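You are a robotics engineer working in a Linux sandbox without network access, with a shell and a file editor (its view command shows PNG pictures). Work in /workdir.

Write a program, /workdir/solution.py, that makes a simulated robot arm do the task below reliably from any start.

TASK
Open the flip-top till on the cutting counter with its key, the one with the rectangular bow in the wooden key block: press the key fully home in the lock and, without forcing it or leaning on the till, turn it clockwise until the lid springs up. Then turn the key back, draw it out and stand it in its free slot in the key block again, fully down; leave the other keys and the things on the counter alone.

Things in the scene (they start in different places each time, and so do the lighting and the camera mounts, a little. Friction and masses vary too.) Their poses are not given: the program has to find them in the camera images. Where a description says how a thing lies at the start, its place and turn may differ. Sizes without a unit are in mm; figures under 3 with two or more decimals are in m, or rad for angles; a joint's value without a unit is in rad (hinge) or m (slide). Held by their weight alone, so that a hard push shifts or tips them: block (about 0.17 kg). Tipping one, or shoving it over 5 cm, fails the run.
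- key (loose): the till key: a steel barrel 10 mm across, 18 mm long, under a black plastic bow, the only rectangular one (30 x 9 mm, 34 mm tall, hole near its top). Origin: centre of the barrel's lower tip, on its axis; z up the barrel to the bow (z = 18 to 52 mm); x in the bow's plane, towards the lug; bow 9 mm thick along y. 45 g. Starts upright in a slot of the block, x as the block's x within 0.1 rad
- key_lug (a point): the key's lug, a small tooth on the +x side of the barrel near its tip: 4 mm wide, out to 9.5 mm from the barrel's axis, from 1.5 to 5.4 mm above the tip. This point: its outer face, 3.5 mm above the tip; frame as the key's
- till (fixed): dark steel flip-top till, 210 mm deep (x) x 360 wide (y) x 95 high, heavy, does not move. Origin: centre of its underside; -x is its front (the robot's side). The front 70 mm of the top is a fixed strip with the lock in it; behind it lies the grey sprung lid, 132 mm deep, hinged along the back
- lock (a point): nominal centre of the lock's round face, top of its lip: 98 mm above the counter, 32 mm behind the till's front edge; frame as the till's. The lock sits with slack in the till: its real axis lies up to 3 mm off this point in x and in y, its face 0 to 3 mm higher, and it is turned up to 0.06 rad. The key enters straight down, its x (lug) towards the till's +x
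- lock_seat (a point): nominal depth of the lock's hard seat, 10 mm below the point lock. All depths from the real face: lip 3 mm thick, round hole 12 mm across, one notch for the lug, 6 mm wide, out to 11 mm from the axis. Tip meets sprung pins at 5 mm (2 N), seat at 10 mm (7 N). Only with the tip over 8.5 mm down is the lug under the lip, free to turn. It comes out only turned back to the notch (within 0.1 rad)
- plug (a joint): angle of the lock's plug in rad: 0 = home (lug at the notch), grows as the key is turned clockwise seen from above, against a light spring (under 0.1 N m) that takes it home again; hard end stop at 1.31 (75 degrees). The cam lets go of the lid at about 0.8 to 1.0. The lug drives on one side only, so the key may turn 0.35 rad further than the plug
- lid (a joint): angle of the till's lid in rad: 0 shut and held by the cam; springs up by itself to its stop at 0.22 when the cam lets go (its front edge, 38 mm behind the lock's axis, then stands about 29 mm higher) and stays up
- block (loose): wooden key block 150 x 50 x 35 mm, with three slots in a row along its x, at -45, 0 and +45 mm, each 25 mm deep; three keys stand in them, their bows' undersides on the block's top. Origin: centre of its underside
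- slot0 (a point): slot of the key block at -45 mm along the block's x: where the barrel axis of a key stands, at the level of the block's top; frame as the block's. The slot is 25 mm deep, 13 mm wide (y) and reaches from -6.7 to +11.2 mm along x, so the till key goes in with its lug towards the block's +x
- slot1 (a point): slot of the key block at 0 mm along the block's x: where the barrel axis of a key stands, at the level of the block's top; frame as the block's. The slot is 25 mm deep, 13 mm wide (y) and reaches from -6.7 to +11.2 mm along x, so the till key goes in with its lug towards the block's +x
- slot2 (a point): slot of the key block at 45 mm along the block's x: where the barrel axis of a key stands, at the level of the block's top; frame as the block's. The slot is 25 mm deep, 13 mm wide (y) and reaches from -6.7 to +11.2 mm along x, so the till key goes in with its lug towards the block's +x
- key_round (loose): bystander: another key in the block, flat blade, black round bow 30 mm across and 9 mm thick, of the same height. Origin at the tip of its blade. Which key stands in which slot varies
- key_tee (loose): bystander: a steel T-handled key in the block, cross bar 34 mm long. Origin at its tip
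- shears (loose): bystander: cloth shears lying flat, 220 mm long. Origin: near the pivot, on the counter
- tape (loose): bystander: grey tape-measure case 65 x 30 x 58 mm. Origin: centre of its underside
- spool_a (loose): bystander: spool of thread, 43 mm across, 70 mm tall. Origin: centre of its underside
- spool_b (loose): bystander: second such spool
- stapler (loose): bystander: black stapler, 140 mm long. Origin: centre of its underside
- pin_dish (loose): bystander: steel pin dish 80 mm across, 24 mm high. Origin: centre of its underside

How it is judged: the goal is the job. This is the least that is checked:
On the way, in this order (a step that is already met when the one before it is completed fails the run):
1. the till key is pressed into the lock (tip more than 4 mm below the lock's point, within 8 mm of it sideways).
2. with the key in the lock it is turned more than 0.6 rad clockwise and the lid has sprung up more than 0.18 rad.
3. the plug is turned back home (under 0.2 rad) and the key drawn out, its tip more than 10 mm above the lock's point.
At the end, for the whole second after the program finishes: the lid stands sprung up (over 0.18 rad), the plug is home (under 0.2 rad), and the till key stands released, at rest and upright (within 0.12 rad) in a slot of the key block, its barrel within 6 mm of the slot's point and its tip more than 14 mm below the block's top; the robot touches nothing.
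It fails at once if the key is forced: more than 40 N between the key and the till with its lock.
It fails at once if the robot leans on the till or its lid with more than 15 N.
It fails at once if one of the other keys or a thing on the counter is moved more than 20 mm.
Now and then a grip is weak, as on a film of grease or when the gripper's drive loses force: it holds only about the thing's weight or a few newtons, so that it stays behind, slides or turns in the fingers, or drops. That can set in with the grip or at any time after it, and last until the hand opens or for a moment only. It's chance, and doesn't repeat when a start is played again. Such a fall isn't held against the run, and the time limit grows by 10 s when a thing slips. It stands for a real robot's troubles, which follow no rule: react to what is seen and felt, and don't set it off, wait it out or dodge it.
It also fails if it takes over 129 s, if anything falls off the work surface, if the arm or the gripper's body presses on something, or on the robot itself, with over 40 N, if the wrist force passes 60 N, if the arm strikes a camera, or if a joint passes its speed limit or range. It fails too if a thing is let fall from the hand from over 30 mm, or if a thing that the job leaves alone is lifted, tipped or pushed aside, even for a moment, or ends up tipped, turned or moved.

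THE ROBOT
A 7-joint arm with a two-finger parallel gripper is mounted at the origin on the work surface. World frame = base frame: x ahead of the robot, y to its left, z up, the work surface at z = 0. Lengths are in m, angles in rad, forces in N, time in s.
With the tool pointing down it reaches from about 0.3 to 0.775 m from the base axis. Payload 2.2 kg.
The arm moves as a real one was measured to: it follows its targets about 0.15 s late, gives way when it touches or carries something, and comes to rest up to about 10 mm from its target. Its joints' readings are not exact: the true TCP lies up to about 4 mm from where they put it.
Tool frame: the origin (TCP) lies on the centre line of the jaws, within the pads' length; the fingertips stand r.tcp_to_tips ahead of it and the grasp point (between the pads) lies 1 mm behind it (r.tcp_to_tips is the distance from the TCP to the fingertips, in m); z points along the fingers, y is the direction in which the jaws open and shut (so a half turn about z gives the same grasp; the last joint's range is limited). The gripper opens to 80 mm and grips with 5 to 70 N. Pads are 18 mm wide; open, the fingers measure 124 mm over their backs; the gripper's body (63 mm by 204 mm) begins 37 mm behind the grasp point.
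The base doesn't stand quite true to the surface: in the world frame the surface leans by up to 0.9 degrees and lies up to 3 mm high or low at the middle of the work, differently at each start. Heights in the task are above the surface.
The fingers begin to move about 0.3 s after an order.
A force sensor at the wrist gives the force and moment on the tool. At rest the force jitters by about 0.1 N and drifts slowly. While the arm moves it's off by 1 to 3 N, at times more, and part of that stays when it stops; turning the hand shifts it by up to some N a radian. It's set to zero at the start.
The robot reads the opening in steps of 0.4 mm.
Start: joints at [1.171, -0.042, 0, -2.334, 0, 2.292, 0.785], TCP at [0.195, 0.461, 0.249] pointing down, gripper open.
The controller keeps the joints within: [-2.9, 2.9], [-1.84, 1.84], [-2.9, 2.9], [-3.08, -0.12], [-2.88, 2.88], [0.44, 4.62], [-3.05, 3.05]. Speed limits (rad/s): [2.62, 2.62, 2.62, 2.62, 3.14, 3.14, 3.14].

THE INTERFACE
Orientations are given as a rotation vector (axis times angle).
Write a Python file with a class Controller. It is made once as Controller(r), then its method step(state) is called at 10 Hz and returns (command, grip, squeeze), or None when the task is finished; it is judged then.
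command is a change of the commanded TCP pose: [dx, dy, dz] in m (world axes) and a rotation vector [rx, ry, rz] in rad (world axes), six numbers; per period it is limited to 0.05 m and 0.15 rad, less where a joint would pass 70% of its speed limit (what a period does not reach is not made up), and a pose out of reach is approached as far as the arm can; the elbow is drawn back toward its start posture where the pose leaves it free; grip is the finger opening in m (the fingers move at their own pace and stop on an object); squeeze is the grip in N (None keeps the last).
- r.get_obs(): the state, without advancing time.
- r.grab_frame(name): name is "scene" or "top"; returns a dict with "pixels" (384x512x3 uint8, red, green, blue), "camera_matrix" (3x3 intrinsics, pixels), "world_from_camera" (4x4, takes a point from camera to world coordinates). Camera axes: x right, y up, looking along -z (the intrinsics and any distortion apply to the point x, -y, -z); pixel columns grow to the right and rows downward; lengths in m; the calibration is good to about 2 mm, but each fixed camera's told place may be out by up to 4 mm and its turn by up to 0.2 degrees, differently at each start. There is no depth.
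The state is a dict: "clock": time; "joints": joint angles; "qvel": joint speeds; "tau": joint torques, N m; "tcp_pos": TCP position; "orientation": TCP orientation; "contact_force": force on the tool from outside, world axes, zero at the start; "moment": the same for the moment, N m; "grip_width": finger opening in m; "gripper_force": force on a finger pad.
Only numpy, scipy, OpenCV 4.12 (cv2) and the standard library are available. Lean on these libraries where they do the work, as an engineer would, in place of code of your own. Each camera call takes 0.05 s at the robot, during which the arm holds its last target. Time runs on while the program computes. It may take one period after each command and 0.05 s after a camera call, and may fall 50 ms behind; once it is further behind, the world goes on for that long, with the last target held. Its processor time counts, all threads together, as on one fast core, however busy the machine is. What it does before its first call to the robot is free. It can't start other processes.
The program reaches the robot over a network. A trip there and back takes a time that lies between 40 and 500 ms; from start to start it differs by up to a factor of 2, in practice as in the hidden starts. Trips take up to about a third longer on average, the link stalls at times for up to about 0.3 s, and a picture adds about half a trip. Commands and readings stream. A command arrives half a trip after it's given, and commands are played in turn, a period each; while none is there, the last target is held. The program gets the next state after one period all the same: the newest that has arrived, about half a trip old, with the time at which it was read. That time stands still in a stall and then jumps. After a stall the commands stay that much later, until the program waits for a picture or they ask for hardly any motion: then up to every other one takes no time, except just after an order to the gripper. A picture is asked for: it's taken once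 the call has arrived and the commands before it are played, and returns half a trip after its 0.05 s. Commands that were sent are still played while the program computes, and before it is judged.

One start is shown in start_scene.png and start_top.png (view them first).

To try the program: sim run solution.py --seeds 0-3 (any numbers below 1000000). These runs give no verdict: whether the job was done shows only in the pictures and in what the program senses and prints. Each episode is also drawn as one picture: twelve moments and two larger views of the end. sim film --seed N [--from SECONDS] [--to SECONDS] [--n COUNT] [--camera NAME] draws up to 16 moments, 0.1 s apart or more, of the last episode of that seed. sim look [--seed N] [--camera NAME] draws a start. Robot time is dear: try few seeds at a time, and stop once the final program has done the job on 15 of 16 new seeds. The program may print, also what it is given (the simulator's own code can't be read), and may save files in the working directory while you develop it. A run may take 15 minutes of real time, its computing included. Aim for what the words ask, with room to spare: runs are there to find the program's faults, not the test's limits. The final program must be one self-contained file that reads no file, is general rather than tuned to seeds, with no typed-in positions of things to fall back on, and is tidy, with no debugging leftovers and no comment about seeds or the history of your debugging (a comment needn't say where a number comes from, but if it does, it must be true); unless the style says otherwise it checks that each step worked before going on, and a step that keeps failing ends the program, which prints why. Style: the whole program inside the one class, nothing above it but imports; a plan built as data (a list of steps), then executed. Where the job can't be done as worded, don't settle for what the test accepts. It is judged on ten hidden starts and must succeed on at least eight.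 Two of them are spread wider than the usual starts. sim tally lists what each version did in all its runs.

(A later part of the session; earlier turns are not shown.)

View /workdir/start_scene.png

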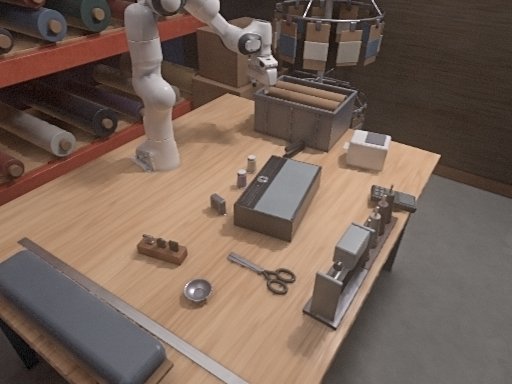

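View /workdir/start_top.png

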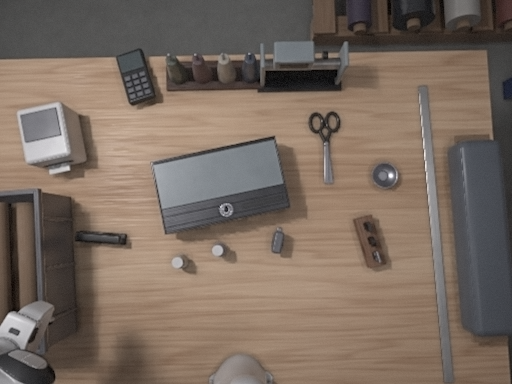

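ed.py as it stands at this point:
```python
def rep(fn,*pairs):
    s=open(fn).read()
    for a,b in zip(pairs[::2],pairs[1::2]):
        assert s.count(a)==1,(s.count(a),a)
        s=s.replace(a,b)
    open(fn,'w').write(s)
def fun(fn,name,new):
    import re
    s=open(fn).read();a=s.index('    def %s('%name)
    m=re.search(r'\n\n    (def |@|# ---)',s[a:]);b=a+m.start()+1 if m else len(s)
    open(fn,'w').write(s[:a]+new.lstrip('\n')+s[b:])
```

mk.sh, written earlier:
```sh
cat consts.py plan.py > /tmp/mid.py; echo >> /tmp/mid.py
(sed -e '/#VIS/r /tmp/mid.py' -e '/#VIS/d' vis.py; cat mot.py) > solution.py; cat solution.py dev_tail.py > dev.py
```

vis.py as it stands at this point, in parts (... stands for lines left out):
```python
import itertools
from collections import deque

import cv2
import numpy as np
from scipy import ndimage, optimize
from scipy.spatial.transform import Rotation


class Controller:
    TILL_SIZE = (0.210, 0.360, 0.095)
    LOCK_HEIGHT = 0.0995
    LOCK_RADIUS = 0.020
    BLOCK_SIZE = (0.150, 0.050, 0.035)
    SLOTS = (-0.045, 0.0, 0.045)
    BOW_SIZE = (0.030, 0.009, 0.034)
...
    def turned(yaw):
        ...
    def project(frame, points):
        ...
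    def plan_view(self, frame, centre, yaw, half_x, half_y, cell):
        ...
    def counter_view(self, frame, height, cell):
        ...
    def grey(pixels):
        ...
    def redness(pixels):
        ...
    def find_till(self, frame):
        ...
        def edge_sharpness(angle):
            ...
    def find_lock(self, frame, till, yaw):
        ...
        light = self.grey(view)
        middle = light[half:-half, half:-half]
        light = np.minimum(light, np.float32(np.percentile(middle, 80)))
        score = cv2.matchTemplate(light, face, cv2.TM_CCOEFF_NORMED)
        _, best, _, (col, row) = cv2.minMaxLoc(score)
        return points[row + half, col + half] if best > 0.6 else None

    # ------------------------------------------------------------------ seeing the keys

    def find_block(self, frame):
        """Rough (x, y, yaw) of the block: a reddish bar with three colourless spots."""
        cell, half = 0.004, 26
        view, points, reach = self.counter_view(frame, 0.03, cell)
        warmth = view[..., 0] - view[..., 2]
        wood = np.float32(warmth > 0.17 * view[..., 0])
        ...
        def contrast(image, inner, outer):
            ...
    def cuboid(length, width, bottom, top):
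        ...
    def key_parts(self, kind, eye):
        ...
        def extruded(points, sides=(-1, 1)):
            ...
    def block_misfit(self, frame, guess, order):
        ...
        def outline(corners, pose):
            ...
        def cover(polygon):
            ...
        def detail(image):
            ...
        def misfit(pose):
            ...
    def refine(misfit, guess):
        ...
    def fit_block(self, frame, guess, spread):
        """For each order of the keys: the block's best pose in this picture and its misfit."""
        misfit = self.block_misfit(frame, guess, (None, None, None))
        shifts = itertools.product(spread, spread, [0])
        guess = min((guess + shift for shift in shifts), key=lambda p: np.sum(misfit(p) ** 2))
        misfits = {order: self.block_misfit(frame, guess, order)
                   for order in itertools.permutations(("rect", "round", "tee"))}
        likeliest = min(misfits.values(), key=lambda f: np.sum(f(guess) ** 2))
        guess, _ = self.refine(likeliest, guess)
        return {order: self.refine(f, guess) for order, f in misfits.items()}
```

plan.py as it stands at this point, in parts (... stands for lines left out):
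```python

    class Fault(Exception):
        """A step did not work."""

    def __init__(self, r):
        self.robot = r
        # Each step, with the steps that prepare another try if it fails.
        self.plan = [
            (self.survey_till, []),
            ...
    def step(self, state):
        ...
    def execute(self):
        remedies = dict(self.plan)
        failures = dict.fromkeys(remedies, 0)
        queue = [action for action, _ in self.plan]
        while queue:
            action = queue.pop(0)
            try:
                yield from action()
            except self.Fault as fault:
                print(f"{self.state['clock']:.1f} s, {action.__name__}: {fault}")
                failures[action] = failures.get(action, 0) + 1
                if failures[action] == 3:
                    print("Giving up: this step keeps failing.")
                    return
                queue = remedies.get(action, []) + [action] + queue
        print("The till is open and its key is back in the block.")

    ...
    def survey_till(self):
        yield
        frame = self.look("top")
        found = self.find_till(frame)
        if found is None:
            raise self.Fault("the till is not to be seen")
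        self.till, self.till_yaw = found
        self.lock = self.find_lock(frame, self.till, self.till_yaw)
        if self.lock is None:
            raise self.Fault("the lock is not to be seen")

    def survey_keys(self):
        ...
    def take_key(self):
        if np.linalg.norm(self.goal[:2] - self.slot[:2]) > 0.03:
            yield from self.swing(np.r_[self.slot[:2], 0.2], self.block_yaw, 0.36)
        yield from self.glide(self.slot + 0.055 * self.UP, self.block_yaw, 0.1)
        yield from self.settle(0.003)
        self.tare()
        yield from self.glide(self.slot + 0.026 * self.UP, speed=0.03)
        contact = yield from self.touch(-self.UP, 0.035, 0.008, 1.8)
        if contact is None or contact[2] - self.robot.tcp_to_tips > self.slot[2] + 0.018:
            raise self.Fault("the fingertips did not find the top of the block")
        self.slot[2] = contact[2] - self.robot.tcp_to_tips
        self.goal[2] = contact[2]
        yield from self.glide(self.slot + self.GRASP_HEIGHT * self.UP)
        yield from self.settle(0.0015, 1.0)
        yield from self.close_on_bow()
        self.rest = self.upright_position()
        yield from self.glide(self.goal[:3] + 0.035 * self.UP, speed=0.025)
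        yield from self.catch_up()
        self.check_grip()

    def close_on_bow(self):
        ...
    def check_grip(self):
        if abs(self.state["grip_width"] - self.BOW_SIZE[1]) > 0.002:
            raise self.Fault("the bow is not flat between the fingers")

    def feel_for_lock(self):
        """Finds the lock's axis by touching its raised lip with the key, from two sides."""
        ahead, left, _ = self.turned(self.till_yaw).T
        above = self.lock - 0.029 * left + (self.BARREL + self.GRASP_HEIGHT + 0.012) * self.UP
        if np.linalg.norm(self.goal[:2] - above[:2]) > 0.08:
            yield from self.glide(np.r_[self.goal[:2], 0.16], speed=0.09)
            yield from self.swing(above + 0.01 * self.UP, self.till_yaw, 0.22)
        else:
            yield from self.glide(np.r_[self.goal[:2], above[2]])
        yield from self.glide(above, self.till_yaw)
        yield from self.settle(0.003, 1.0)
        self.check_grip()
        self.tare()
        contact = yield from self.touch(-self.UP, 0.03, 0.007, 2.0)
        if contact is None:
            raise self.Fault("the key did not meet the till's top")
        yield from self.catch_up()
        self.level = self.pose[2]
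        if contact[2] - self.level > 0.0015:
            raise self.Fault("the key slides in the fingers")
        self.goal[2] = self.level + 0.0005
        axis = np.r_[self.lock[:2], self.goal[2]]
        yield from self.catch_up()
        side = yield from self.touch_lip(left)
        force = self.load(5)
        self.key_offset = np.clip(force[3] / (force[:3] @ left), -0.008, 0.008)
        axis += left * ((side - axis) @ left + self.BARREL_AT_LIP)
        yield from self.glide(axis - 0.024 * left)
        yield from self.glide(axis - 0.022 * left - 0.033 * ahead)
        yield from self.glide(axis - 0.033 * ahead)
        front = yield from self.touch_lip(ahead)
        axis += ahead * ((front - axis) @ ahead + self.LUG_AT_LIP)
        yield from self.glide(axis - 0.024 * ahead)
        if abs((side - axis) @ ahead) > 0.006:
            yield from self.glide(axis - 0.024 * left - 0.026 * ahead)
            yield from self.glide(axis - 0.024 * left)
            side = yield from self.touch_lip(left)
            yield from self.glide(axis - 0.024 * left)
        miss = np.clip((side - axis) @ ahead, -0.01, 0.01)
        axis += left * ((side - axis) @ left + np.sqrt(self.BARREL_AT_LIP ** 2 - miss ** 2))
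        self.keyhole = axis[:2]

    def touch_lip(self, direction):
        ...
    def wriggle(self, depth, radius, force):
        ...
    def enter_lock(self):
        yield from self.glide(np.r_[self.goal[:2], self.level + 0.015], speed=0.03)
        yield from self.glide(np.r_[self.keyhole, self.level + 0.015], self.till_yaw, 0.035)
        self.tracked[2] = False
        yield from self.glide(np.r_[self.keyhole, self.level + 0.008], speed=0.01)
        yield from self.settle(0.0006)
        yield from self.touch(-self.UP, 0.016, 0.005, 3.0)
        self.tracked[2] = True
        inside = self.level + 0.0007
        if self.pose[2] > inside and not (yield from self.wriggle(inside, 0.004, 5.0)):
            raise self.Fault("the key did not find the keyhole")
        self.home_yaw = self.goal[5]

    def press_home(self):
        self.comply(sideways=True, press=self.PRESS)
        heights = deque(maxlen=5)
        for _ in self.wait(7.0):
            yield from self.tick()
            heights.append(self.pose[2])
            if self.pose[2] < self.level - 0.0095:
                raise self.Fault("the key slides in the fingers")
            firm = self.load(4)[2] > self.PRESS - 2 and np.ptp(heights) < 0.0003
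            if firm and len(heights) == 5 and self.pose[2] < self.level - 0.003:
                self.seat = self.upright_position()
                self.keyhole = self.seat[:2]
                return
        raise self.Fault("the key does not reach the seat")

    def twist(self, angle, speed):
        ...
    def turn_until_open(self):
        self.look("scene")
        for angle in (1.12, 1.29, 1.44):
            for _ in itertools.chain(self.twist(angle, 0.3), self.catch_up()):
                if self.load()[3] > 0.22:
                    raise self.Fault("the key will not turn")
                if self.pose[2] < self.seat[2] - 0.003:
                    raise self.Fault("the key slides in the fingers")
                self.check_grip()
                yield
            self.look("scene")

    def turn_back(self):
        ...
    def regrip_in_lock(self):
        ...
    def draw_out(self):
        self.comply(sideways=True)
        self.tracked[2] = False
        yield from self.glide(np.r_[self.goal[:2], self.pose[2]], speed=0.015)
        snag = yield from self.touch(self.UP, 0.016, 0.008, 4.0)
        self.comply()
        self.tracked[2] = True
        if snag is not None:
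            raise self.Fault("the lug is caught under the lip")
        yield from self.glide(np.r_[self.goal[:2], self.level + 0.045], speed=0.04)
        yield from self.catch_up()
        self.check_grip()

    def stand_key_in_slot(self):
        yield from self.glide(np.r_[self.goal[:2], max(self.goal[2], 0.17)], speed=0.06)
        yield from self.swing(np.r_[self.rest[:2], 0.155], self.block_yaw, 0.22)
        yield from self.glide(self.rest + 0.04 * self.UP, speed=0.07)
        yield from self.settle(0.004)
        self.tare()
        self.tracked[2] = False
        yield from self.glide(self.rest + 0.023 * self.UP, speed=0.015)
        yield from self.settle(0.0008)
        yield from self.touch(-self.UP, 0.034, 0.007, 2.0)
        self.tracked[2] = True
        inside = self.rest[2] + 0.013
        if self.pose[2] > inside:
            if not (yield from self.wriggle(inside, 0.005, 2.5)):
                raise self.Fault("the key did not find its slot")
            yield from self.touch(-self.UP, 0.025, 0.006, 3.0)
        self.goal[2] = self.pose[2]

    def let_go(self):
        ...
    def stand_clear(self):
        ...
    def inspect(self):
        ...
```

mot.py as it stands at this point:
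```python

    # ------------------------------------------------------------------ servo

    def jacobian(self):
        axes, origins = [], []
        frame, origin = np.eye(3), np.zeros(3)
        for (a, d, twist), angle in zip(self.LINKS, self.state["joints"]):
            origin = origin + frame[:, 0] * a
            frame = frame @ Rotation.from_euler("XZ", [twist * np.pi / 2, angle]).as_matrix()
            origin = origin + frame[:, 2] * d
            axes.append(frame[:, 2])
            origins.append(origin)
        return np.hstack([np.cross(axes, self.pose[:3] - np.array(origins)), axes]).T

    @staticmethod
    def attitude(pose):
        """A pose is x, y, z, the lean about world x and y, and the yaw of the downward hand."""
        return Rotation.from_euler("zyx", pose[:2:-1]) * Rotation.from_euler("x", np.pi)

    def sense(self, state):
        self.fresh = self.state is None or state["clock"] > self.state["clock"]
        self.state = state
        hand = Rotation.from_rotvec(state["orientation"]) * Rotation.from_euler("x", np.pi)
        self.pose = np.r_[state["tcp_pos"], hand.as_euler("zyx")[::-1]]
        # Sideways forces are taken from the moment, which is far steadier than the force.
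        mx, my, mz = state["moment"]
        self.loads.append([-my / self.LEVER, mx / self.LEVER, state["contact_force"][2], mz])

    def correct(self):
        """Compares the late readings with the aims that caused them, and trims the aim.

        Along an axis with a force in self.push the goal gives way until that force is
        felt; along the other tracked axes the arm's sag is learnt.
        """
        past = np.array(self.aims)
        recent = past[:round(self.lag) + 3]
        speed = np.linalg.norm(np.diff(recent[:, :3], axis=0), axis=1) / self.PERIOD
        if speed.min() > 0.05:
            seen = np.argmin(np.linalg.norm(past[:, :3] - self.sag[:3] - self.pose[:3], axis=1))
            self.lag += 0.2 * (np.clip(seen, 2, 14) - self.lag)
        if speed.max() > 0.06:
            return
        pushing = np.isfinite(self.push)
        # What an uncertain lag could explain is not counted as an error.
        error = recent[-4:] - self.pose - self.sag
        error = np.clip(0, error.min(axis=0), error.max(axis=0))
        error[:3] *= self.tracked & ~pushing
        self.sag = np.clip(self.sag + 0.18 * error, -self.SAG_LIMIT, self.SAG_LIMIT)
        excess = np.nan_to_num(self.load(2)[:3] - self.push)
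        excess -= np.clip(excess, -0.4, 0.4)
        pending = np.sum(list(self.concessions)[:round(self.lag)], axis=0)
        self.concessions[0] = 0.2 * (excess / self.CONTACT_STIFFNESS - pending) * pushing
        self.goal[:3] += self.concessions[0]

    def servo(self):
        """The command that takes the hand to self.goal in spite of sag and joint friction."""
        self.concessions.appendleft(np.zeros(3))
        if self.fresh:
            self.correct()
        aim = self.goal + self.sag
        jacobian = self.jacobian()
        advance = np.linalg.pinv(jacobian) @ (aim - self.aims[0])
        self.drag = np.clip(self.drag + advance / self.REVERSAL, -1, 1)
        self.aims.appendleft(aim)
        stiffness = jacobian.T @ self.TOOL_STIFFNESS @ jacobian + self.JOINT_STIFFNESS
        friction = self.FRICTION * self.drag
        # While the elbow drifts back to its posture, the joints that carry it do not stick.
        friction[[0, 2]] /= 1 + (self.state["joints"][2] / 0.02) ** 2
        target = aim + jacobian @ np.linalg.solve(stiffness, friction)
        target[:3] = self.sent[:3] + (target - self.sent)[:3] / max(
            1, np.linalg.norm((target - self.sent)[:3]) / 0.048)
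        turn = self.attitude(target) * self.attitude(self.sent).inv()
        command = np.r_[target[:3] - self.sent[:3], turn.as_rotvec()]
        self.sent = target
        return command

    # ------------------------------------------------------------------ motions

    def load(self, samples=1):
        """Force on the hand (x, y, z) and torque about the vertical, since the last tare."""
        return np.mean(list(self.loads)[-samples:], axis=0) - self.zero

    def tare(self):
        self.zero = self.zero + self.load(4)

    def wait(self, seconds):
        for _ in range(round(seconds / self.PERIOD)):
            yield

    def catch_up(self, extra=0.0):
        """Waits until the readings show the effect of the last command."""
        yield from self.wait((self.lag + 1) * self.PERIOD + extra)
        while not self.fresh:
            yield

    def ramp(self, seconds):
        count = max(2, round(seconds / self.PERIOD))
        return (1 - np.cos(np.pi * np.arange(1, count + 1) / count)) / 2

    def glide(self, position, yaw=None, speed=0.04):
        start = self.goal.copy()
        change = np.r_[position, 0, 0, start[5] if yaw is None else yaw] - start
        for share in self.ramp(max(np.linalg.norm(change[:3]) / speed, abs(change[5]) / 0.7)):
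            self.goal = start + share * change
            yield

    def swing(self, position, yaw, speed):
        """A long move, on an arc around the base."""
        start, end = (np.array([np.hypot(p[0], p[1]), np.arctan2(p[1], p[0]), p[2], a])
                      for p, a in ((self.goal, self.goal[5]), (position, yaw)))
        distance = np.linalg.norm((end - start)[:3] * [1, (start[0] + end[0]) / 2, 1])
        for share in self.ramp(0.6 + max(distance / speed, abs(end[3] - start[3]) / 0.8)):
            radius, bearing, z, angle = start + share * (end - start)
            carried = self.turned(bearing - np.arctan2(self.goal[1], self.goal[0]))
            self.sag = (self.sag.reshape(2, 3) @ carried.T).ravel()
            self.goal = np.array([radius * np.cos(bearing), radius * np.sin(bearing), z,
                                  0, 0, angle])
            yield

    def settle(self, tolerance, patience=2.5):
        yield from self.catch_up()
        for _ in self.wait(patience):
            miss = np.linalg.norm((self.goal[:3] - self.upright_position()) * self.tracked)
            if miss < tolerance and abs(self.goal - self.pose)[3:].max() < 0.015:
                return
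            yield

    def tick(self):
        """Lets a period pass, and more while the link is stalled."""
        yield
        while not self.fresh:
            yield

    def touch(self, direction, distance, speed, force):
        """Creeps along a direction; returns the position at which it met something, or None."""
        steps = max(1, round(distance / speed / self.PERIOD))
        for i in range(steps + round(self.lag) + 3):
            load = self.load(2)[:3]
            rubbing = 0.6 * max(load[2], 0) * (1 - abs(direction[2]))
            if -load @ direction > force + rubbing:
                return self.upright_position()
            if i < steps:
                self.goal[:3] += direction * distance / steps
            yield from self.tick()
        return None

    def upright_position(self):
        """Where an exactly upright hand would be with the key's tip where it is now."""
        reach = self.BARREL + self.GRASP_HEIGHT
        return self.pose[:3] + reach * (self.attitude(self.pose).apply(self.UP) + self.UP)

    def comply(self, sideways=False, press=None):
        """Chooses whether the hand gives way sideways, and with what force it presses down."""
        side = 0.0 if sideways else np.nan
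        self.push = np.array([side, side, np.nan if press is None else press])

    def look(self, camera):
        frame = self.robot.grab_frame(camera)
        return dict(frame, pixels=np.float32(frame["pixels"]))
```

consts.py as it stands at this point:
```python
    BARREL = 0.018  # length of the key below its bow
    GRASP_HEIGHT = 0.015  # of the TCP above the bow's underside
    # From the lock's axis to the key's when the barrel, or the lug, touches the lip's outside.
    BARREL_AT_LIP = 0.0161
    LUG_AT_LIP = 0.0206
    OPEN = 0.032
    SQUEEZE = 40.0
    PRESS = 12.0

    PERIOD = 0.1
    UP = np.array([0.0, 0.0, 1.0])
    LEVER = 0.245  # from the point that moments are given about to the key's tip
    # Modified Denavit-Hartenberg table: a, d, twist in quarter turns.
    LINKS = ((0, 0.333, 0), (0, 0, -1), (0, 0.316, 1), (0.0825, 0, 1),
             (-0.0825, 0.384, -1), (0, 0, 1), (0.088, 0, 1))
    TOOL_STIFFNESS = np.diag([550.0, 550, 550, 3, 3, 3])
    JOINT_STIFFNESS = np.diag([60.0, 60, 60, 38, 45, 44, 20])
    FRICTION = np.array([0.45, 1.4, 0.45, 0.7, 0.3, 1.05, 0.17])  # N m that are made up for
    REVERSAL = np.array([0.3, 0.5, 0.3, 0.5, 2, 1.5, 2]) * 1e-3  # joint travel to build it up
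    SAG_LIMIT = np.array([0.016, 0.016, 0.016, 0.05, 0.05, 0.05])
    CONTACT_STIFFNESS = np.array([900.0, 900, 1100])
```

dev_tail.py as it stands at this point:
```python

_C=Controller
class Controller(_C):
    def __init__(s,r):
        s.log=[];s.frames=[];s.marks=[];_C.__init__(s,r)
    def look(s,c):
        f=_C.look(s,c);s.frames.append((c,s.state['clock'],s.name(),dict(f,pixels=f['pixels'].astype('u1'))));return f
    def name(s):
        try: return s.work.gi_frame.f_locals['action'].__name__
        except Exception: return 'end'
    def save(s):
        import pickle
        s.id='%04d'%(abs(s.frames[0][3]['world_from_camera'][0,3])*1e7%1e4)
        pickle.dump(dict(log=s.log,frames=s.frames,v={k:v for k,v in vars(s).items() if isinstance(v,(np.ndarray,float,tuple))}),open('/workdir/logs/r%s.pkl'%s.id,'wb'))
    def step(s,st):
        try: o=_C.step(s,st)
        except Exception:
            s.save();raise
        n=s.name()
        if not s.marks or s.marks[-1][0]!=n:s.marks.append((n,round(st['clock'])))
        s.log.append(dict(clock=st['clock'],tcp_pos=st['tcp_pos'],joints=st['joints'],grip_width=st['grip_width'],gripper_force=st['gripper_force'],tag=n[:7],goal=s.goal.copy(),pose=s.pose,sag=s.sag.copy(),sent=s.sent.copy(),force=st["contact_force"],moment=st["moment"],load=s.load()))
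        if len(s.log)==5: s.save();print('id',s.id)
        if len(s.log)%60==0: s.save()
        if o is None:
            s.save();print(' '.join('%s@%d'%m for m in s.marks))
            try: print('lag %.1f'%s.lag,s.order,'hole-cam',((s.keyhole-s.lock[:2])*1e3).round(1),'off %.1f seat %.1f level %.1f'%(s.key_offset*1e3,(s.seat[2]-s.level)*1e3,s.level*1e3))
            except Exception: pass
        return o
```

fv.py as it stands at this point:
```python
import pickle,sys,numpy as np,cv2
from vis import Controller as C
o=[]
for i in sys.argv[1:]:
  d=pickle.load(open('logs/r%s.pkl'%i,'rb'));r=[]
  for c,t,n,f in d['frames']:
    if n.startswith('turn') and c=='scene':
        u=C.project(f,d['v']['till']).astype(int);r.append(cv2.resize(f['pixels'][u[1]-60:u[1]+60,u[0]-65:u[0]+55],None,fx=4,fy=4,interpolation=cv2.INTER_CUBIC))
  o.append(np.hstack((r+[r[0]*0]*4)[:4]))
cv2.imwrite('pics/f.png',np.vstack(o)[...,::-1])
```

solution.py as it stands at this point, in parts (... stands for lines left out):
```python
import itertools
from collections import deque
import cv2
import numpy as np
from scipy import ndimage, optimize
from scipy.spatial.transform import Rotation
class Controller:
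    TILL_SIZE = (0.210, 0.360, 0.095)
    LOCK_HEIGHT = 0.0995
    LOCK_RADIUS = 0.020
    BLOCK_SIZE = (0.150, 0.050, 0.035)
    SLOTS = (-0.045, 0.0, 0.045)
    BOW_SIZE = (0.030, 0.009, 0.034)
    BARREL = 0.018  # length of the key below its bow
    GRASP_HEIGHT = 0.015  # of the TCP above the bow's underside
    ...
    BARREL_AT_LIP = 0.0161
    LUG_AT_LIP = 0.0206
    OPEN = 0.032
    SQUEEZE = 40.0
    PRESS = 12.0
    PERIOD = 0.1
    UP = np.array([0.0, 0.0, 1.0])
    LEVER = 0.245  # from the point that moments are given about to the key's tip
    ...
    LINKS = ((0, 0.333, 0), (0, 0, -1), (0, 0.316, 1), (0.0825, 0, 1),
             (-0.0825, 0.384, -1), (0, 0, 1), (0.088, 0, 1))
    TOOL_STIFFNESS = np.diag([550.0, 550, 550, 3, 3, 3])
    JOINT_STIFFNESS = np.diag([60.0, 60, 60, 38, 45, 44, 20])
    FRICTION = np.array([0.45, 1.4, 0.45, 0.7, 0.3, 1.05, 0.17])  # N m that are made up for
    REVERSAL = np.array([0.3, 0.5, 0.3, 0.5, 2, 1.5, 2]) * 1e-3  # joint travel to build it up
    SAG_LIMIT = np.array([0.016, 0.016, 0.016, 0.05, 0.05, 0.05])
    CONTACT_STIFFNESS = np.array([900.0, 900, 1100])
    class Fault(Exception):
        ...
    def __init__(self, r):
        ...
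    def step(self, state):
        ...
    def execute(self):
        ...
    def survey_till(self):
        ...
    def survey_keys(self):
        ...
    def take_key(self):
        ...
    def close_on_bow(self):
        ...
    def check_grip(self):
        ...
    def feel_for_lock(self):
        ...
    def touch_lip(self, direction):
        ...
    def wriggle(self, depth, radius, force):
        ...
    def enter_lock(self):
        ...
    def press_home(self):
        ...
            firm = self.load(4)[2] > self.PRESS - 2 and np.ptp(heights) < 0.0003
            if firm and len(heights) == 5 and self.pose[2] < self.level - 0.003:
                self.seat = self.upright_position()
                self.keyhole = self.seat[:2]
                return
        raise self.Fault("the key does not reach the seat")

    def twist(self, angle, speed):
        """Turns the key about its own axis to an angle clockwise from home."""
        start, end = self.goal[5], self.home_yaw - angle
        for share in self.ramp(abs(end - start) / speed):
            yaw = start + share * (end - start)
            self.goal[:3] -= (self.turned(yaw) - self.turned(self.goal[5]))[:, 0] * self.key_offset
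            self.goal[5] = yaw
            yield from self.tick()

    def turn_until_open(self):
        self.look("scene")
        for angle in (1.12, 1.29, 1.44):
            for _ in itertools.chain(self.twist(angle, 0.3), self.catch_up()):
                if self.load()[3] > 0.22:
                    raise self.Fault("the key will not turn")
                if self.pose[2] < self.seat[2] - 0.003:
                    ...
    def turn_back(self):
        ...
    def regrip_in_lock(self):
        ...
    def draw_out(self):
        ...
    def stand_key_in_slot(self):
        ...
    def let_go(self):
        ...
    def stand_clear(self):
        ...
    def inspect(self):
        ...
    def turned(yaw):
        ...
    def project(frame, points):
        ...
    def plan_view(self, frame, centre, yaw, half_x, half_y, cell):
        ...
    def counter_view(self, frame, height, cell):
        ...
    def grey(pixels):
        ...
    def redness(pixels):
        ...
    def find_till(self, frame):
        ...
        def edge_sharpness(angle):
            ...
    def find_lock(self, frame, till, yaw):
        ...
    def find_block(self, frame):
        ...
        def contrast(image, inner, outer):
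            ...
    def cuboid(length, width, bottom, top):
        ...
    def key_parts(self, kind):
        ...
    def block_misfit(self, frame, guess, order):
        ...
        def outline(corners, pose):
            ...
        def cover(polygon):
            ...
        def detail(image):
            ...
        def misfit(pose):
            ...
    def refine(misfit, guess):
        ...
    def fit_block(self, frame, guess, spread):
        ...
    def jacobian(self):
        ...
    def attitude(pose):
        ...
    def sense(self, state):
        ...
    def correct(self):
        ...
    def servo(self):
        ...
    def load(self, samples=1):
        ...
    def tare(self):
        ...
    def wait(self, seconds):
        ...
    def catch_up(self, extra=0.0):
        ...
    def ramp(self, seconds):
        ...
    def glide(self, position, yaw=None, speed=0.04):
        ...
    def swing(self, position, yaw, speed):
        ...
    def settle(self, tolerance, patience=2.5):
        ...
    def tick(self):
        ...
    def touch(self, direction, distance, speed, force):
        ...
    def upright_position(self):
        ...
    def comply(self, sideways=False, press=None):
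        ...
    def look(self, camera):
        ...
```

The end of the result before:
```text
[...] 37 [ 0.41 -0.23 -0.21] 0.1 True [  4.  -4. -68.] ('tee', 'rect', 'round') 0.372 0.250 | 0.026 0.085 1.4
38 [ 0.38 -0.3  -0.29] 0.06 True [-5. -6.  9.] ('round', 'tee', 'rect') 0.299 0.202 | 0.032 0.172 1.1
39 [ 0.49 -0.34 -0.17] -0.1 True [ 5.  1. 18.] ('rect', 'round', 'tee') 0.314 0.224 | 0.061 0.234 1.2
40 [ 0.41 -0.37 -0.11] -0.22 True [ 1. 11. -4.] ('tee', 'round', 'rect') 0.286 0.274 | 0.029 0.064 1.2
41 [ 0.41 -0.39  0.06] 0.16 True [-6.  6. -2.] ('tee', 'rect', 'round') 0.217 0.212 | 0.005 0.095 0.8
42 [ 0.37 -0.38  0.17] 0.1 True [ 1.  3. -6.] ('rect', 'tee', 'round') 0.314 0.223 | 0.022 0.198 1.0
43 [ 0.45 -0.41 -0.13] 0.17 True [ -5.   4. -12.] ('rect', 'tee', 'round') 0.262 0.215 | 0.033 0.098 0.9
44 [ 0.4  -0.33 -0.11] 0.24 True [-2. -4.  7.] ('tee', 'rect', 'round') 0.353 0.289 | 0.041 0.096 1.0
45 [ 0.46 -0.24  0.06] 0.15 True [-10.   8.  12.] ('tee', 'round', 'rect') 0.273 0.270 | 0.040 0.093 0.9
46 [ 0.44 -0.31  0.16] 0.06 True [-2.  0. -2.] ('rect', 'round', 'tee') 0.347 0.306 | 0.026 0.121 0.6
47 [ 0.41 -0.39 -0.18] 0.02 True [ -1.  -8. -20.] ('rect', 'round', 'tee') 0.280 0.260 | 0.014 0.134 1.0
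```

```bash
cd /workdir; python3 - <<'E'
from ed import *
rep('vis.py','''        guess, _ = self.refine(likeliest, guess)
''','''        shifts = np.array(list(itertools.product((-1, 0, 1), repeat=3))) * [0.003, 0.003, 0.05]
        guess = min(guess + shifts, key=lambda p: np.sum(likeliest(p) ** 2))
        guess, _ = self.refine(likeliest, guess)
''','''    # ------------------------------------------------------------------ seeing the keys
''','''    def lid_evidence(self, frame):
        """How strongly new edges show, since the survey, where a raised lid has its edges."""
        hinge, front = np.array([0.170, 0, -0.004]), np.array([0.041, 0, 0.025])
        side = np.array([0, 0.176, 0])
        midway = 0.55 * hinge + 0.45 * front
        edges = ((front - side, midway - side), (front + side, midway + side),
                 (front - side, front - 0.3 * side))
        now, before = (np.log(self.grey(f["pixels"]) + 10) for f in (frame, self.shut_view))
        strengths = []
        for edge in edges:
            a, b = self.project(frame, np.array(edge) @ self.turned(self.till_yaw).T + self.lock)
            normal = (b - a)[::-1] * [1, -1] / np.linalg.norm(b - a)
            band = np.linspace(a, b, 20) + np.arange(-3.5, 3.6, 0.5)[:, None, None] * normal
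            strips = [cv2.remap(image, np.float32(band), None, cv2.INTER_LINEAR)
                      for image in (now, before)]
            new, old = (strip[4:] - strip[:-4] for strip in strips)
            gained = np.minimum(abs(np.median(new, axis=1)), abs(np.median(new - old, axis=1)))
            strengths.append(gained.max())
        return np.median(strengths)

    # ------------------------------------------------------------------ seeing the keys
''','from scipy import ndimage, optimize','from scipy import optimize')
E
cat > plan.py <<'E'

    class Fault(Exception):
        """A step did not work."""

    class Slip(Fault):
        """The key has moved in the fingers, or has left them."""

    def __init__(self, r):
        self.robot = r
        start_over = [self.let_go, self.stand_clear, self.survey_keys]
        grasp_anew = [self.stand_key_in_slot, self.let_go, self.take_key]
        reseat = [self.turn_back, self.regrip_in_lock, self.press_home]
        # Each row: a step, what comes before another try after a Fault, and after a Slip.
        # None: there is no cure.
        self.plan = [
            (self.survey_till, [], None),
            (self.survey_keys, [], None),
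            (self.take_key, start_over, start_over),
            (self.feel_for_lock, [], grasp_anew),
            (self.enter_lock, [self.feel_for_lock], grasp_anew + [self.feel_for_lock]),
            (self.press_home, [self.draw_out, self.feel_for_lock, self.enter_lock],
             [self.regrip_in_lock]),
            (self.turn_until_open, reseat, reseat),
            (self.turn_back, [], [self.regrip_in_lock]),
            (self.draw_out, [self.shift_home, self.press_home], [self.regrip_in_lock]),
            (self.stand_key_in_slot, [], None),
            (self.let_go, [], None),
            (self.stand_clear, None, None),
            (self.inspect, [], None),
        ]
        self.state = None
        self.loads = deque(maxlen=10)
        self.zero = np.zeros(4)
        self.sense(r.get_obs())
        self.goal = self.pose.copy()
        self.sent = self.pose.copy()
        self.aims = deque([self.pose.copy()] * 20, maxlen=20)
        self.concessions = deque([np.zeros(3)] * 20, maxlen=20)
        self.lag = 6.0  # periods from a command to the reading that shows it; learnt on the way
        self.sag = np.zeros(6)
        self.drag = np.zeros(7)
        self.comply()
        self.grip = self.OPEN
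        self.home_shifts = itertools.cycle((0.08, -0.08, 0.0))
        self.work = self.execute()

    def step(self, state):
        self.sense(state)
        try:
            next(self.work)
        except StopIteration:
            return None
        return self.servo(), self.grip, self.SQUEEZE

    def execute(self):
        """Runs the plan. Steps and motions are generators that yield once per period."""
        cures = {action: cure for action, *cure in self.plan}
        failures = dict.fromkeys(cures, 0)
        queue = list(cures)
        while queue:
            action = queue.pop(0)
            try:
                yield from action()
            except self.Fault as fault:
                print(f"{self.state['clock']:.1f} s, {action.__name__}: {fault}")
                yield from self.relax()
                failures[action] += 1
                cure = cures[action][isinstance(fault, self.Slip)]
                if cure is None or failures[action] == self.TRIES:
                    print(f"Giving up at {action.__name__}: {fault}.")
                    return
                queue = cure + [action] + queue
        print("The till is open and its key is back in the block.")

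    # ------------------------------------------------------------------ steps

    def survey_till(self):
        yield
        frame = self.look("top")
        found = self.find_till(frame)
        if found is None:
            raise self.Fault("the till is not to be seen")
        till, self.till_yaw = found
        self.home_yaw = self.till_yaw
        self.lock = self.find_lock(frame, till, self.till_yaw)
        if self.lock is None:
            raise self.Fault("the lock is not to be seen")
        self.shut_view = self.look("scene")

    def survey_keys(self):
        yield
        self.slot, self.block_yaw = self.find_key(self.look("top"), self.look("scene"))

    def take_key(self):
        """Feels for the block's top with the fingertips, grasps the bow and lifts it."""
        if np.linalg.norm(self.goal[:2] - self.slot[:2]) > 0.03:
            yield from self.swing(np.r_[self.slot[:2], 0.2], self.block_yaw, 0.34)
        yield from self.glide(self.slot + 0.055 * self.UP, self.block_yaw, 0.1)
        yield from self.settle(0.004, 1.5)
        yield from self.glide(self.slot + 0.024 * self.UP, speed=0.03)
        self.tare()
        contact = yield from self.touch(-self.UP, 0.035, 0.008, 1.8)
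        if contact is None or contact[2] - self.robot.tcp_to_tips > self.slot[2] + 0.016:
            raise self.Fault("the fingertips did not find the top of the block")
        self.slot[2] = contact[2] - self.robot.tcp_to_tips
        self.goal[2] = contact[2]
        yield from self.glide(self.slot + self.GRASP_HEIGHT * self.UP)
        yield from self.settle(0.002, 1.0)
        yield from self.close_on_bow()
        self.rest = self.upright_position()
        yield from self.glide(self.goal[:3] + 0.035 * self.UP, speed=0.025)
        yield from self.catch_up()
        self.check_grip()

    def feel_for_lock(self):
        """Finds the lock's axis by touching its raised lip with the key, from two sides."""
        ahead, left, _ = self.turned(self.till_yaw).T
        yield from self.land_on_till(self.lock - 0.029 * left)
        axis = np.r_[self.lock[:2], self.goal[2]]
        side = yield from self.touch_lip(left)
        force, torque = self.load(5)[:3], self.load(5)[3]
        thrust = max(-force @ left, 1.0)
        self.key_offset = np.clip(-torque / thrust, -0.008, 0.008)
        # The slant of the force hints at how far ahead of the axis the key has met the lip.
        slant = np.clip(0.6 * self.BARREL_AT_LIP * (force @ ahead) / thrust, -0.005, 0.005)
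        axis[:2] = (side + self.BARREL_AT_LIP * left - slant * ahead)[:2]
        yield from self.glide(axis - 0.022 * left)
        yield from self.glide(axis - 0.021 * left - 0.025 * ahead, speed=0.03)
        yield from self.glide(axis - 0.025 * ahead, speed=0.02)
        yield from self.catch_up()
        front = yield from self.touch_lip(ahead)
        if front[2] < self.level - 0.001:
            self.lock[:2] = (front + 0.039 * ahead)[:2]
            raise self.Fault("the key slid off the till's front edge")
        axis += ahead * ((front - axis) @ ahead + self.LUG_AT_LIP)
        yield from self.glide(axis - 0.024 * ahead)
        if abs((side - axis) @ ahead) > 0.006:
            yield from self.glide(axis - 0.024 * left - 0.024 * ahead)
            yield from self.glide(axis - 0.024 * left)
            side = yield from self.touch_lip(left)
            yield from self.glide(axis - 0.024 * left)
        miss = np.clip((side - axis) @ ahead, -0.01, 0.01)
        axis += left * ((side - axis) @ left + np.sqrt(self.BARREL_AT_LIP ** 2 - miss ** 2))
        self.keyhole = axis[:2]

    def enter_lock(self):
        yield from self.glide(np.r_[self.goal[:2], self.level + 0.015], speed=0.03)
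        yield from self.glide(np.r_[self.keyhole, self.level + 0.015], self.home_yaw, 0.03)
        yield from self.glide(np.r_[self.keyhole, self.level + 0.008], speed=0.01)
        yield from self.settle(0.0006)
        yield from self.touch(-self.UP, 0.015, 0.005, 3.0)
        inside = self.level + 0.0007
        if self.pose[2] > inside and not (yield from self.wriggle(inside, 0.005, 4.5)):
            raise self.Fault("the key did not find the keyhole")
        self.seat_range = self.level + np.array([-0.0095, -0.003])

    def press_home(self):
        self.comply(sideways=True, press=self.PRESS)
        lowest, highest = self.seat_range
        heights = deque([np.inf], maxlen=5)
        for _ in self.wait(6.0):
            yield from self.tick()
            heights.append(self.pose[2])
            self.check_grip()
            if self.pose[2] < lowest:
                raise self.Slip("the key slides in the fingers")
            firm = self.load(4)[2] > self.PRESS - 2 and np.ptp(heights) < 0.0003
            if firm and self.pose[2] < highest:
                self.seat = self.pose[2]
                self.keyhole = self.upright_position()[:2]
                return
        raise self.Fault("the key does not reach the seat")

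    def turn_until_open(self):
        """Turns in stages shorter than the way from the lid's release to the end stop."""
        for angle in (1.15, 1.31, 1.47):
            for _ in itertools.chain(self.twist(angle, 0.33), self.catch_up()):
                if self.load()[3] > self.TORQUE_LIMIT:
                    raise self.Fault("the key will not turn")
                if self.pose[2] < self.seat - 0.003:
                    raise self.Slip("the key slides in the fingers")
                self.check_grip()
                yield
            if self.lid_evidence(self.look("scene")) > self.LID_SEEN:
                return
        raise self.Fault("the lid has not sprung up")

    def turn_back(self):
        for _ in itertools.chain(self.twist(0.0, 0.45), self.catch_up()):
            if self.pose[2] < self.seat - 0.003:
                self.comply(sideways=True)
                self.goal[2] = self.seat - 0.003
            yield
        if abs(self.pose[5] - self.home_yaw) > 0.08:
            raise self.Fault("the key has not turned back")

    def regrip_in_lock(self):
        """Grasps the key afresh where it stands on the lock's pins."""
        self.comply()
        yield from self.open_hand()
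        yield from self.glide(np.r_[self.keyhole, self.level - 0.0005], self.home_yaw, 0.025)
        yield from self.settle(0.001)
        self.grip = 0.0
        yield from self.catch_up(0.6)
        self.check_grip()
        self.seat_range = self.pose[2] + np.array([-0.0085, 0.0])

    def shift_home(self):
        """Tries a slightly different angle for the notch."""
        self.home_yaw = self.till_yaw + next(self.home_shifts)
        yield from self.twist(0.0, 0.2)

    def draw_out(self):
        self.comply(sideways=True)
        self.tracked[2] = False
        yield from self.glide(np.r_[self.goal[:2], self.pose[2]], speed=0.02)
        snag = yield from self.touch(self.UP, 0.016, 0.008, 4.0)
        self.comply()
        if snag is not None:
            raise self.Fault("the lug is caught under the lip")
        yield from self.glide(np.r_[self.keyhole, self.level + 0.032])
        yield from self.catch_up(0.2)
        self.check_grip()

    def stand_key_in_slot(self):
        self.check_held()
        if np.linalg.norm(self.goal[:2] - self.rest[:2]) > 0.03:
            yield from self.glide(np.r_[self.goal[:2], max(self.goal[2], 0.165)], speed=0.06)
            yield from self.swing(np.r_[self.rest[:2], 0.155], self.block_yaw, 0.22)
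        yield from self.glide(self.rest + 0.042 * self.UP, speed=0.07)
        yield from self.settle(0.003)
        self.check_held()
        self.tare()
        if (yield from self.touch(-self.UP, 0.019, 0.012, 2.0)) is None:
            yield from self.settle(0.0008)
            yield from self.touch(-self.UP, 0.036, 0.007, 2.0)
        # The key may have slid in the fingers: where in doubt, feel how high the top is.
        top = self.rest[2] + self.BARREL
        if self.pose[2] > top + 0.004 or top - 0.014 < self.pose[2] < top - 0.004:
            top = yield from self.feel_block_top()
        inside = top - 0.005
        if self.pose[2] > top - 0.015:
            if not (yield from self.wriggle(inside, 0.006, 2.5)):
                raise self.Fault("the key did not find its slot")
            self.comply(sideways=True)
            yield from self.touch(-self.UP, 0.025, 0.007, 4.0)
        yield from self.relax()
        self.check_held()
        if self.pose[2] > top - 0.015:
            raise self.Fault("the key is not fully down in its slot")

    def let_go(self):
        yield from self.open_hand()
        yield from self.glide(self.goal[:3] + 0.04 * self.UP)

    def stand_clear(self):
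        """Takes the arm out of the cameras' way, past the till."""
        yield from self.glide(np.r_[self.goal[:2], 0.2], speed=0.14)
        here, there = (np.arctan2(p[1], p[0]) for p in (self.slot, self.lock))
        bearing = here + 0.9 * np.sign(there - here)
        yield from self.swing(self.turned(bearing) @ [0.38, 0, 0.26], bearing, 0.35)

    def inspect(self):
        yield from self.catch_up()
        scene = self.look("scene")
        if self.lid_evidence(scene) < self.LID_SEEN:
            raise self.Fault("the lid is not up")
        slot, _ = self.find_key(self.look("top"), scene)
        if np.linalg.norm(slot[:2] - self.slot[:2]) > 0.02:
            raise self.Fault("the key is not seen in its slot")

    # ------------------------------------------------------------------ handling the key

    def check_held(self):
        if self.state["grip_width"] < 0.004:
            raise self.Slip("the key is not in the hand")

    def check_grip(self):
        self.check_held()
        if abs(self.state["grip_width"] - self.BOW_SIZE[1]) > 0.002:
            raise self.Slip("the bow is not flat between the fingers")

    def open_hand(self):
        self.grip = self.OPEN
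        for _ in self.wait(3.0):
            if self.state["grip_width"] > self.OPEN - 0.008:
                return
            yield
        raise self.Fault("the hand does not open")

    def close_on_bow(self):
        """Closes slowly, and centres the hand on the bow when the first finger meets it."""
        self.grip = 0.025
        yield from self.wait(0.4)
        self.tare()
        across = self.turned(self.goal[5])[:, 1]
        for _ in self.wait(6.0):
            gap = self.state["grip_width"] - self.BOW_SIZE[1]
            force = self.load(2)[:3] @ across
            if gap < 0.001:
                break
            if abs(force) > 0.25:
                self.goal[:3] += np.sign(force) * across * (gap / 2 + 0.001)
                yield from self.catch_up()
                break
            self.grip = max(self.grip - 0.0007, 0.0)
            yield from self.tick()
        self.grip = 0.0
        if gap >= 0.001:
            yield from self.catch_up(0.2)
        yield from self.wait(0.2)
        self.check_grip()

    def land_on_till(self, spot):
        """Stands the key's tip on the till's top and notes the hand's height there."""
        above = spot + (self.BARREL + self.GRASP_HEIGHT + 0.01) * self.UP
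        if np.linalg.norm(self.goal[:2] - above[:2]) > 0.08:
            yield from self.glide(np.r_[self.goal[:2], 0.16], speed=0.09)
            yield from self.swing(above + 0.012 * self.UP, self.till_yaw, 0.22)
        else:
            yield from self.glide(np.r_[self.goal[:2], above[2] + 0.006])
        yield from self.glide(above, self.till_yaw, 0.03)
        yield from self.catch_up()
        self.check_grip()
        self.tare()
        contact = yield from self.touch(-self.UP, 0.03, 0.007, 1.5)
        if contact is None:
            raise self.Slip("the key did not bear on the till's top")
        self.tracked[2] = False
        yield from self.catch_up()
        self.level = self.pose[2]
        if contact[2] - self.level > 0.0015:
            raise self.Slip("the key slides in the fingers")
        self.goal[2] = self.level + 0.0007
        yield from self.catch_up()
        self.comply()

    def touch_lip(self, direction):
        if (yield from self.touch(direction, 0.028, 0.006, 1.2)) is None:
            raise self.Slip("the key did not bear on the lock's lip")
        self.tracked[:] = False
        yield from self.wait(0.2)
        contact = self.upright_position()
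        yield from self.wait(0.3)
        self.comply()
        self.check_grip()
        self.goal[:2] = contact[:2]
        return contact

    def wriggle(self, height, radius, force):
        """Slides the key's tip along a spiral; tells whether the hand sank below a height."""
        centre = self.goal[:2].copy()
        self.comply(press=force)
        angle, reach = 0.0, 0.001
        while reach < radius and self.pose[2] > height:
            angle += min(0.0005 / reach, 0.3)
            reach = 0.001 + 0.0013 * angle / (2 * np.pi)
            self.goal[:2] = centre + reach * np.array([np.cos(angle), np.sin(angle)])
            yield from self.tick()
            self.check_held()
        self.comply()
        sunk = self.pose[2] <= height
        self.goal[:2] = self.upright_position()[:2]
        return sunk

    def feel_block_top(self):
        """The hand's height with the key's tip on the block; ends lowered onto the slot again."""
        over_slot = np.r_[self.rest[:2], self.pose[2] + self.BARREL + 0.005]
        beside = over_slot + 0.016 * self.turned(self.block_yaw)[:, 1]
        heights = []
        for spot in (beside, over_slot):
            yield from self.glide(np.r_[self.goal[:2], spot[2]], speed=0.03)
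            yield from self.glide(spot, speed=0.03)
            yield from self.settle(0.001)
            yield from self.touch(-self.UP, 0.05, 0.009, 2.0)
            heights.append(self.pose[2])
        return heights[0]
E
python3 - <<'E'
from ed import *
rep('plan.py','''        cures = {action: cure for action, *cure in self.plan}
        failures = dict.fromkeys(cures, 0)
''','''        cures = {action: cure for action, *cure in self.plan}
        failures = Counter()
''','cures[action][isinstance','cures.get(action, ([], []))[isinstance','(self.turn_back, [], [self.regrip_in_lock])','(self.turn_back, [], None)')
rep('vis.py','import deque','import Counter, deque')
open('vis.py','a').write('''
    def find_key(self, top, scene):
        """The point of the slot in which the till key stands, and the block's yaw."""
        above = self.fit_block(top, self.find_block(top), [0])
        guess, _ = min(above.values(), key=lambda fit: fit[1])
        aslant = self.fit_block(scene, guess, np.arange(-3, 4) * 0.005)
        order = min(above, key=lambda keys: above[keys][1] * aslant[keys][1])
        poses, misfits = zip(above[order], aslant[order])
        if np.mean(misfits) > 0.55:
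            raise self.Fault("the key block is not to be seen")
        others = [kind if kind != "rect" else None for kind in order]
        without = [np.mean(self.block_misfit(frame, pose, others)(pose) ** 2)
                   for frame, pose in zip((top, scene), poses)]
        if np.prod(without) < np.prod(misfits):
            raise self.Fault("the till key does not stand in the block")
        x, y, yaw = np.average(poses, axis=0, weights=(0.6, 0.4))
        offset = self.SLOTS[order.index("rect")] * self.turned(yaw)[:, 0]
        return offset + [x, y, self.BLOCK_SIZE[2]], yaw
''')
fun('mot.py','settle','''
    def settle(self, tolerance, patience=2.5):
        """Waits until the hand is upright and, sideways, within a tolerance of its goal."""
        self.tracked[2] = False
        yield from self.catch_up()
        for _ in self.wait(patience):
            miss = np.linalg.norm(self.goal[:2] - self.upright_position()[:2])
            if miss < tolerance and abs(self.goal - self.pose)[3:].max() < 0.015:
                break
            yield
        self.tracked[2] = True
''')
fun('mot.py','touch','''
    def touch(self, direction, distance, speed, force):
        """Creeps along a direction; returns the position at which it met something, or None."""
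        steps = round(distance / speed / self.PERIOD)
        level = direction[2] == 0
        self.tracked[2] = level
        contact = None
        for i in range(steps + round(self.lag) + 2):
            load = self.load(2)[:3]
            rubbing = 0.6 * max(load[2], 0) * level
            if -load @ direction > force + rubbing:
                contact = self.upright_position()
                break
            if i < steps:
                self.goal[:3] += direction * distance / steps
            yield from self.tick()
        self.tracked[2] = True
        return contact
''')
fun('mot.py','comply','''
    def comply(self, sideways=False, press=np.nan):
        """Chooses whether the hand gives way sideways, and whether it presses down."""
        side = 0.0 if sideways else np.nan
        self.push = np.array([side, side, press])
        self.tracked = np.ones(3, bool)

    def relax(self):
        """Takes the load off by making the hand's present place its goal."""
        self.comply()
        self.goal = np.r_[self.upright_position(), 0, 0, self.pose[5]]
        self.tracked[:] = False
        yield from self.catch_up()
        self.comply()
''')
rep('consts.py','    PRESS = 12.0\n','    PRESS = 12.0\n    TORQUE_LIMIT = 0.2\n    LID_SEEN = 0.1\n    TRIES = 3\n')
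rep('dev_tail.py',"s.order,","","s.seat[2]","s.seat","    def name(s)","""    def lid_evidence(s,f):
        v=_C.lid_evidence(s,f);s.notes.append('lid %.2f'%v);return v
    def find_key(s,a,b):
        v=_C.find_key(s,a,b);s.notes.append('key %.1f %.1f %.3f'%(*(v[0][:2]*1e3),v[1]));return v
    def wriggle(s,*a):
        t=s.state['clock'];c=s.goal[:2].copy();v=yield from _C.wriggle(s,*a);s.notes.append('WRIG %s %.1fs %s'%(s.name()[:5],s.state['clock']-t,((s.goal[:2]-c)*1e3).round(1)));return v
    def name(s)""","s.marks=[];","s.marks=[];s.notes=[];","print(' '.join('%s@%d'%m for m in s.marks))","print(' '.join('%.7s@%d'%m for m in s.marks));print('; '.join(s.notes))")
E
sed -i "s/d\['v'\]\['till'\]/d['v']['lock']+[.07,0,0]/" fv.py; sh mk.sh; sim run dev.py --seeds 0-3
```

```text
seed 0: stopped at 47.11 s: the program stopped with an error, or used up its computing time (47.11 s, 1.35 s of it while the program computed)
  peaks (forces smoothed over 0.04 s; joint_speed as a share of its limit): {'wrist_N': 11.35, 'joint_speed': 0.23}
  printed:
    Traceback (most recent call last):
      File "/workdir/dev.py", line 892, in step
        try: o=_C.step(s,st)
               ~~~~~~~^^^^^^
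      File "/workdir/dev.py", line 90, in step
        next(self.work)
        ~~~~^^^^^^^^^^^
      File "/workdir/dev.py", line 103, in execute
        yield from action()
      File "/workdir/dev.py", line 217, in turn_until_open
        for _ in itertools.chain(self.twist(angle, 0.33), self.catch_up()):
                                 ^^^^^^^^^^
    AttributeError: 'Controller' object has no attribute 'twist'
    id 7651
seed 1: stopped at 42.68 s: the program stopped with an error, or used up its computing time (42.68 s, 1.18 s of it while the program computed)
  peaks (forces smoothed over 0.04 s; joint_speed as a share of its limit): {'wrist_N': 11.16, 'joint_speed': 0.24}
  printed:
    Traceback (most recent call last):
      File "/workdir/dev.py", line 892, in step
        try: o=_C.step(s,st)
               ~~~~~~~^^^^^^
      File "/workdir/dev.py", line 90, in step
        next(self.work)
        ~~~~^^^^^^^^^^^
      File "/workdir/dev.py", line 103, in execute
        yield from action()
      File "/workdir/dev.py", line 217, in turn_until_open
        for _ in itertools.chain(self.twist(angle, 0.33), self.catch_up()):
                                 ^^^^^^^^^^
    AttributeError: 'Controller' object has no attribute 'twist'
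    id 4215
seed 2: stopped at 50.63 s: the program stopped with an error, or used up its computing time (50.63 s, 1.34 s of it while the program computed)
  peaks (forces smoothed over 0.04 s; joint_speed as a share of its limit): {'wrist_N': 11.55, 'joint_speed': 0.23}
  printed:
    Traceback (most recent call last):
      File "/workdir/dev.py", line 892, in step
        try: o=_C.step(s,st)
               ~~~~~~~^^^^^^
      File "/workdir/dev.py", line 90, in step
        next(self.work)
        ~~~~^^^^^^^^^^^
      File "/workdir/dev.py", line 103, in execute
        yield from action()
      File "/workdir/dev.py", line 217, in turn_until_open
        for _ in itertools.chain(self.twist(angle, 0.33), self.catch_up()):
                                 ^^^^^^^^^^
    AttributeError: 'Controller' object has no attribute 'twist'
    id 1162
seed 3: stopped at 48.60 s: the program stopped with an error, or used up its computing time (48.6 s, 0.97 s of it while the program computed)
  peaks (forces smoothed over 0.04 s; joint_speed as a share of its limit): {'wrist_N': 10.7, 'joint_speed': 0.23}
  printed:
    Traceback (most recent call last):
      File "/workdir/dev.py", line 892, in step
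        try: o=_C.step(s,st)
               ~~~~~~~^^^^^^
      File "/workdir/dev.py", line 90, in step
        next(self.work)
        ~~~~^^^^^^^^^^^
      File "/workdir/dev.py", line 103, in execute
        yield from action()
      File "/workdir/dev.py", line 217, in turn_until_open
        for _ in itertools.chain(self.twist(angle, 0.33), self.catch_up()):
                                 ^^^^^^^^^^
    AttributeError: 'Controller' object has no attribute 'twist'
    id 8696
seed 0 drawn, picture: /workdir/pics/film_58_0.png
seed 1 drawn, picture: /workdir/pics/film_58_1.png
seed 2 drawn, picture: /workdir/pics/film_58_2.png
seed 3 drawn, picture: /workdir/pics/film_58_3.png
4 run
```

```bash
cd /workdir; grep -q "def twist" plan.py || python3 - <<'E'
from ed import *
rep('plan.py','    def feel_block_top(','''    def twist(self, angle, speed):
        """Turns the key about its own axis to an angle clockwise from home."""
        start, end = self.goal[5], self.home_yaw - angle
        for share in self.ramp(abs(end - start) / speed):
            yaw = start + share * (end - start)
            swept = self.turned(yaw) - self.turned(self.goal[5])
            self.goal[:3] -= swept[:, 0] * self.key_offset
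            self.goal[5] = yaw
            yield from self.tick()

    def feel_block_top(''')
E
cat >> mk.sh <<'E'
python3 - <<'P'
import ast
t=ast.parse(open('solution.py').read())
A=[n for n in ast.walk(t) if isinstance(n,ast.Attribute) and getattr(n.value,'id','')=='self']
D={n.attr for n in A if isinstance(n.ctx,ast.Store)}|{getattr(n,'name',None) or n.targets[0].id for n in t.body[-1].body if not isinstance(n,ast.Expr)}
U={n.attr for n in A if isinstance(n.ctx,ast.Load)}
print('undefined',U-D,'unused',D-U-{'__init__','step'})
P
E
sh mk.sh; wc -l *.py | tail -30; sim run dev.py --seeds 4-7
```

```text
undefined set() unused set()
     7 cap.py
    24 consts.py
   914 dev.py
    34 dev_tail.py
   300 e1.py
    61 e1_tail.py
   408 e2.py
    43 e2_tail.py
    11 ed.py
    16 fr.py
    10 fv.py
    28 idf.py
    28 idf0.py
    28 idf4.py
    28 idf5.py
    28 idf6.py
    18 kin.py
   176 mot.py
     7 pl.py
   387 plan.py
   880 solution.py
    15 tv.py
    24 tv2.py
    18 v.py
    14 v2.py
   293 vis.py
   240 vis0.py
  4040 total
seed 4: ran (79.03 s, 2.07 s of it while the program computed)
  peaks (forces smoothed over 0.04 s; joint_speed as a share of its limit): {'wrist_N': 13.73, 'joint_speed': 0.23}
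  printed:
    id 5358
    The till is open and its key is back in the block.
    survey_@0 survey_@0 take_ke@1 feel_fo@21 enter_l@37 press_h@43 turn_un@45 turn_ba@49 draw_ou@53 stand_k@58 let_go@70 stand_c@72 inspect@75 end@75
    key 441.3 -356.6 -0.201; lid 0.39; lid 0.41; key 442.0 -354.7 -0.194
    lag 5.1 hole-cam [-1.2  0.2] off 3.7 seat -4.7 level 132.4
seed 5: ran (85.04 s, 1.83 s of it while the program computed)
  peaks (forces smoothed over 0.04 s; joint_speed as a share of its limit): {'wrist_N': 13.55, 'joint_speed': 0.25}
  printed:
    id 4261
    The till is open and its key is back in the block.
    survey_@0 survey_@0 take_ke@1 feel_fo@21 enter_l@39 press_h@47 turn_un@49 turn_ba@53 draw_ou@57 stand_k@62 let_go@76 stand_c@78 inspect@81 end@81
    key 349.7 -260.2 -0.281; lid 0.37; lid 0.65; key 350.3 -260.3 -0.283
    lag 6.2 hole-cam [ 2.2 -0.7] off -2.4 seat -6.1 level 132.0
seed 6: ran (80.08 s, 1.82 s of it while the program computed)
  peaks (forces smoothed over 0.04 s; joint_speed as a share of its limit): {'wrist_N': 14.4, 'joint_speed': 0.23}
  printed:
    id 7855
    The till is open and its key is back in the block.
    survey_@0 survey_@0 take_ke@1 feel_fo@18 enter_l@35 press_h@42 turn_un@44 turn_ba@50 draw_ou@55 stand_k@60 let_go@72 stand_c@74 inspect@76 end@77
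    key 373.0 -240.4 -0.135; lid 0.02; lid 0.35; lid 0.39; key 373.7 -240.3 -0.144
    lag 4.3 hole-cam [0.5 0.3] off 0.3 seat -6.5 level 132.6
seed 7: ran (119.36 s, 1.85 s of it while the program computed)
  peaks (forces smoothed over 0.04 s; joint_speed as a share of its limit): {'wrist_N': 13.28, 'joint_speed': 0.24}
  printed:
    id 0122
    27.8 s, feel_for_lock: the key slides in the fingers
    The till is open and its key is back in the block.
    survey_@0 survey_@0 take_ke@1 feel_fo@20 stand_k@29 let_go@43 take_ke@45 feel_fo@58 enter_l@75 press_h@83 turn_un@85 turn_ba@89 draw_ou@93 stand_k@98 let_go@111 stand_c@113 inspect@115 end@116
    key 387.5 -382.8 0.191; lid 0.59; lid 0.61; key 388.2 -382.3 0.185
    lag 5.0 hole-cam [2.  0.1] off 1.7 seat -5.1 level 132.8
seed 4 drawn, picture: /workdir/pics/film_62_4.png
seed 5 drawn, picture: /workdir/pics/film_62_5.png
seed 6 drawn, picture: /workdir/pics/film_62_6.png
seed 7 drawn, picture: /workdir/pics/film_62_7.png
4 run
```

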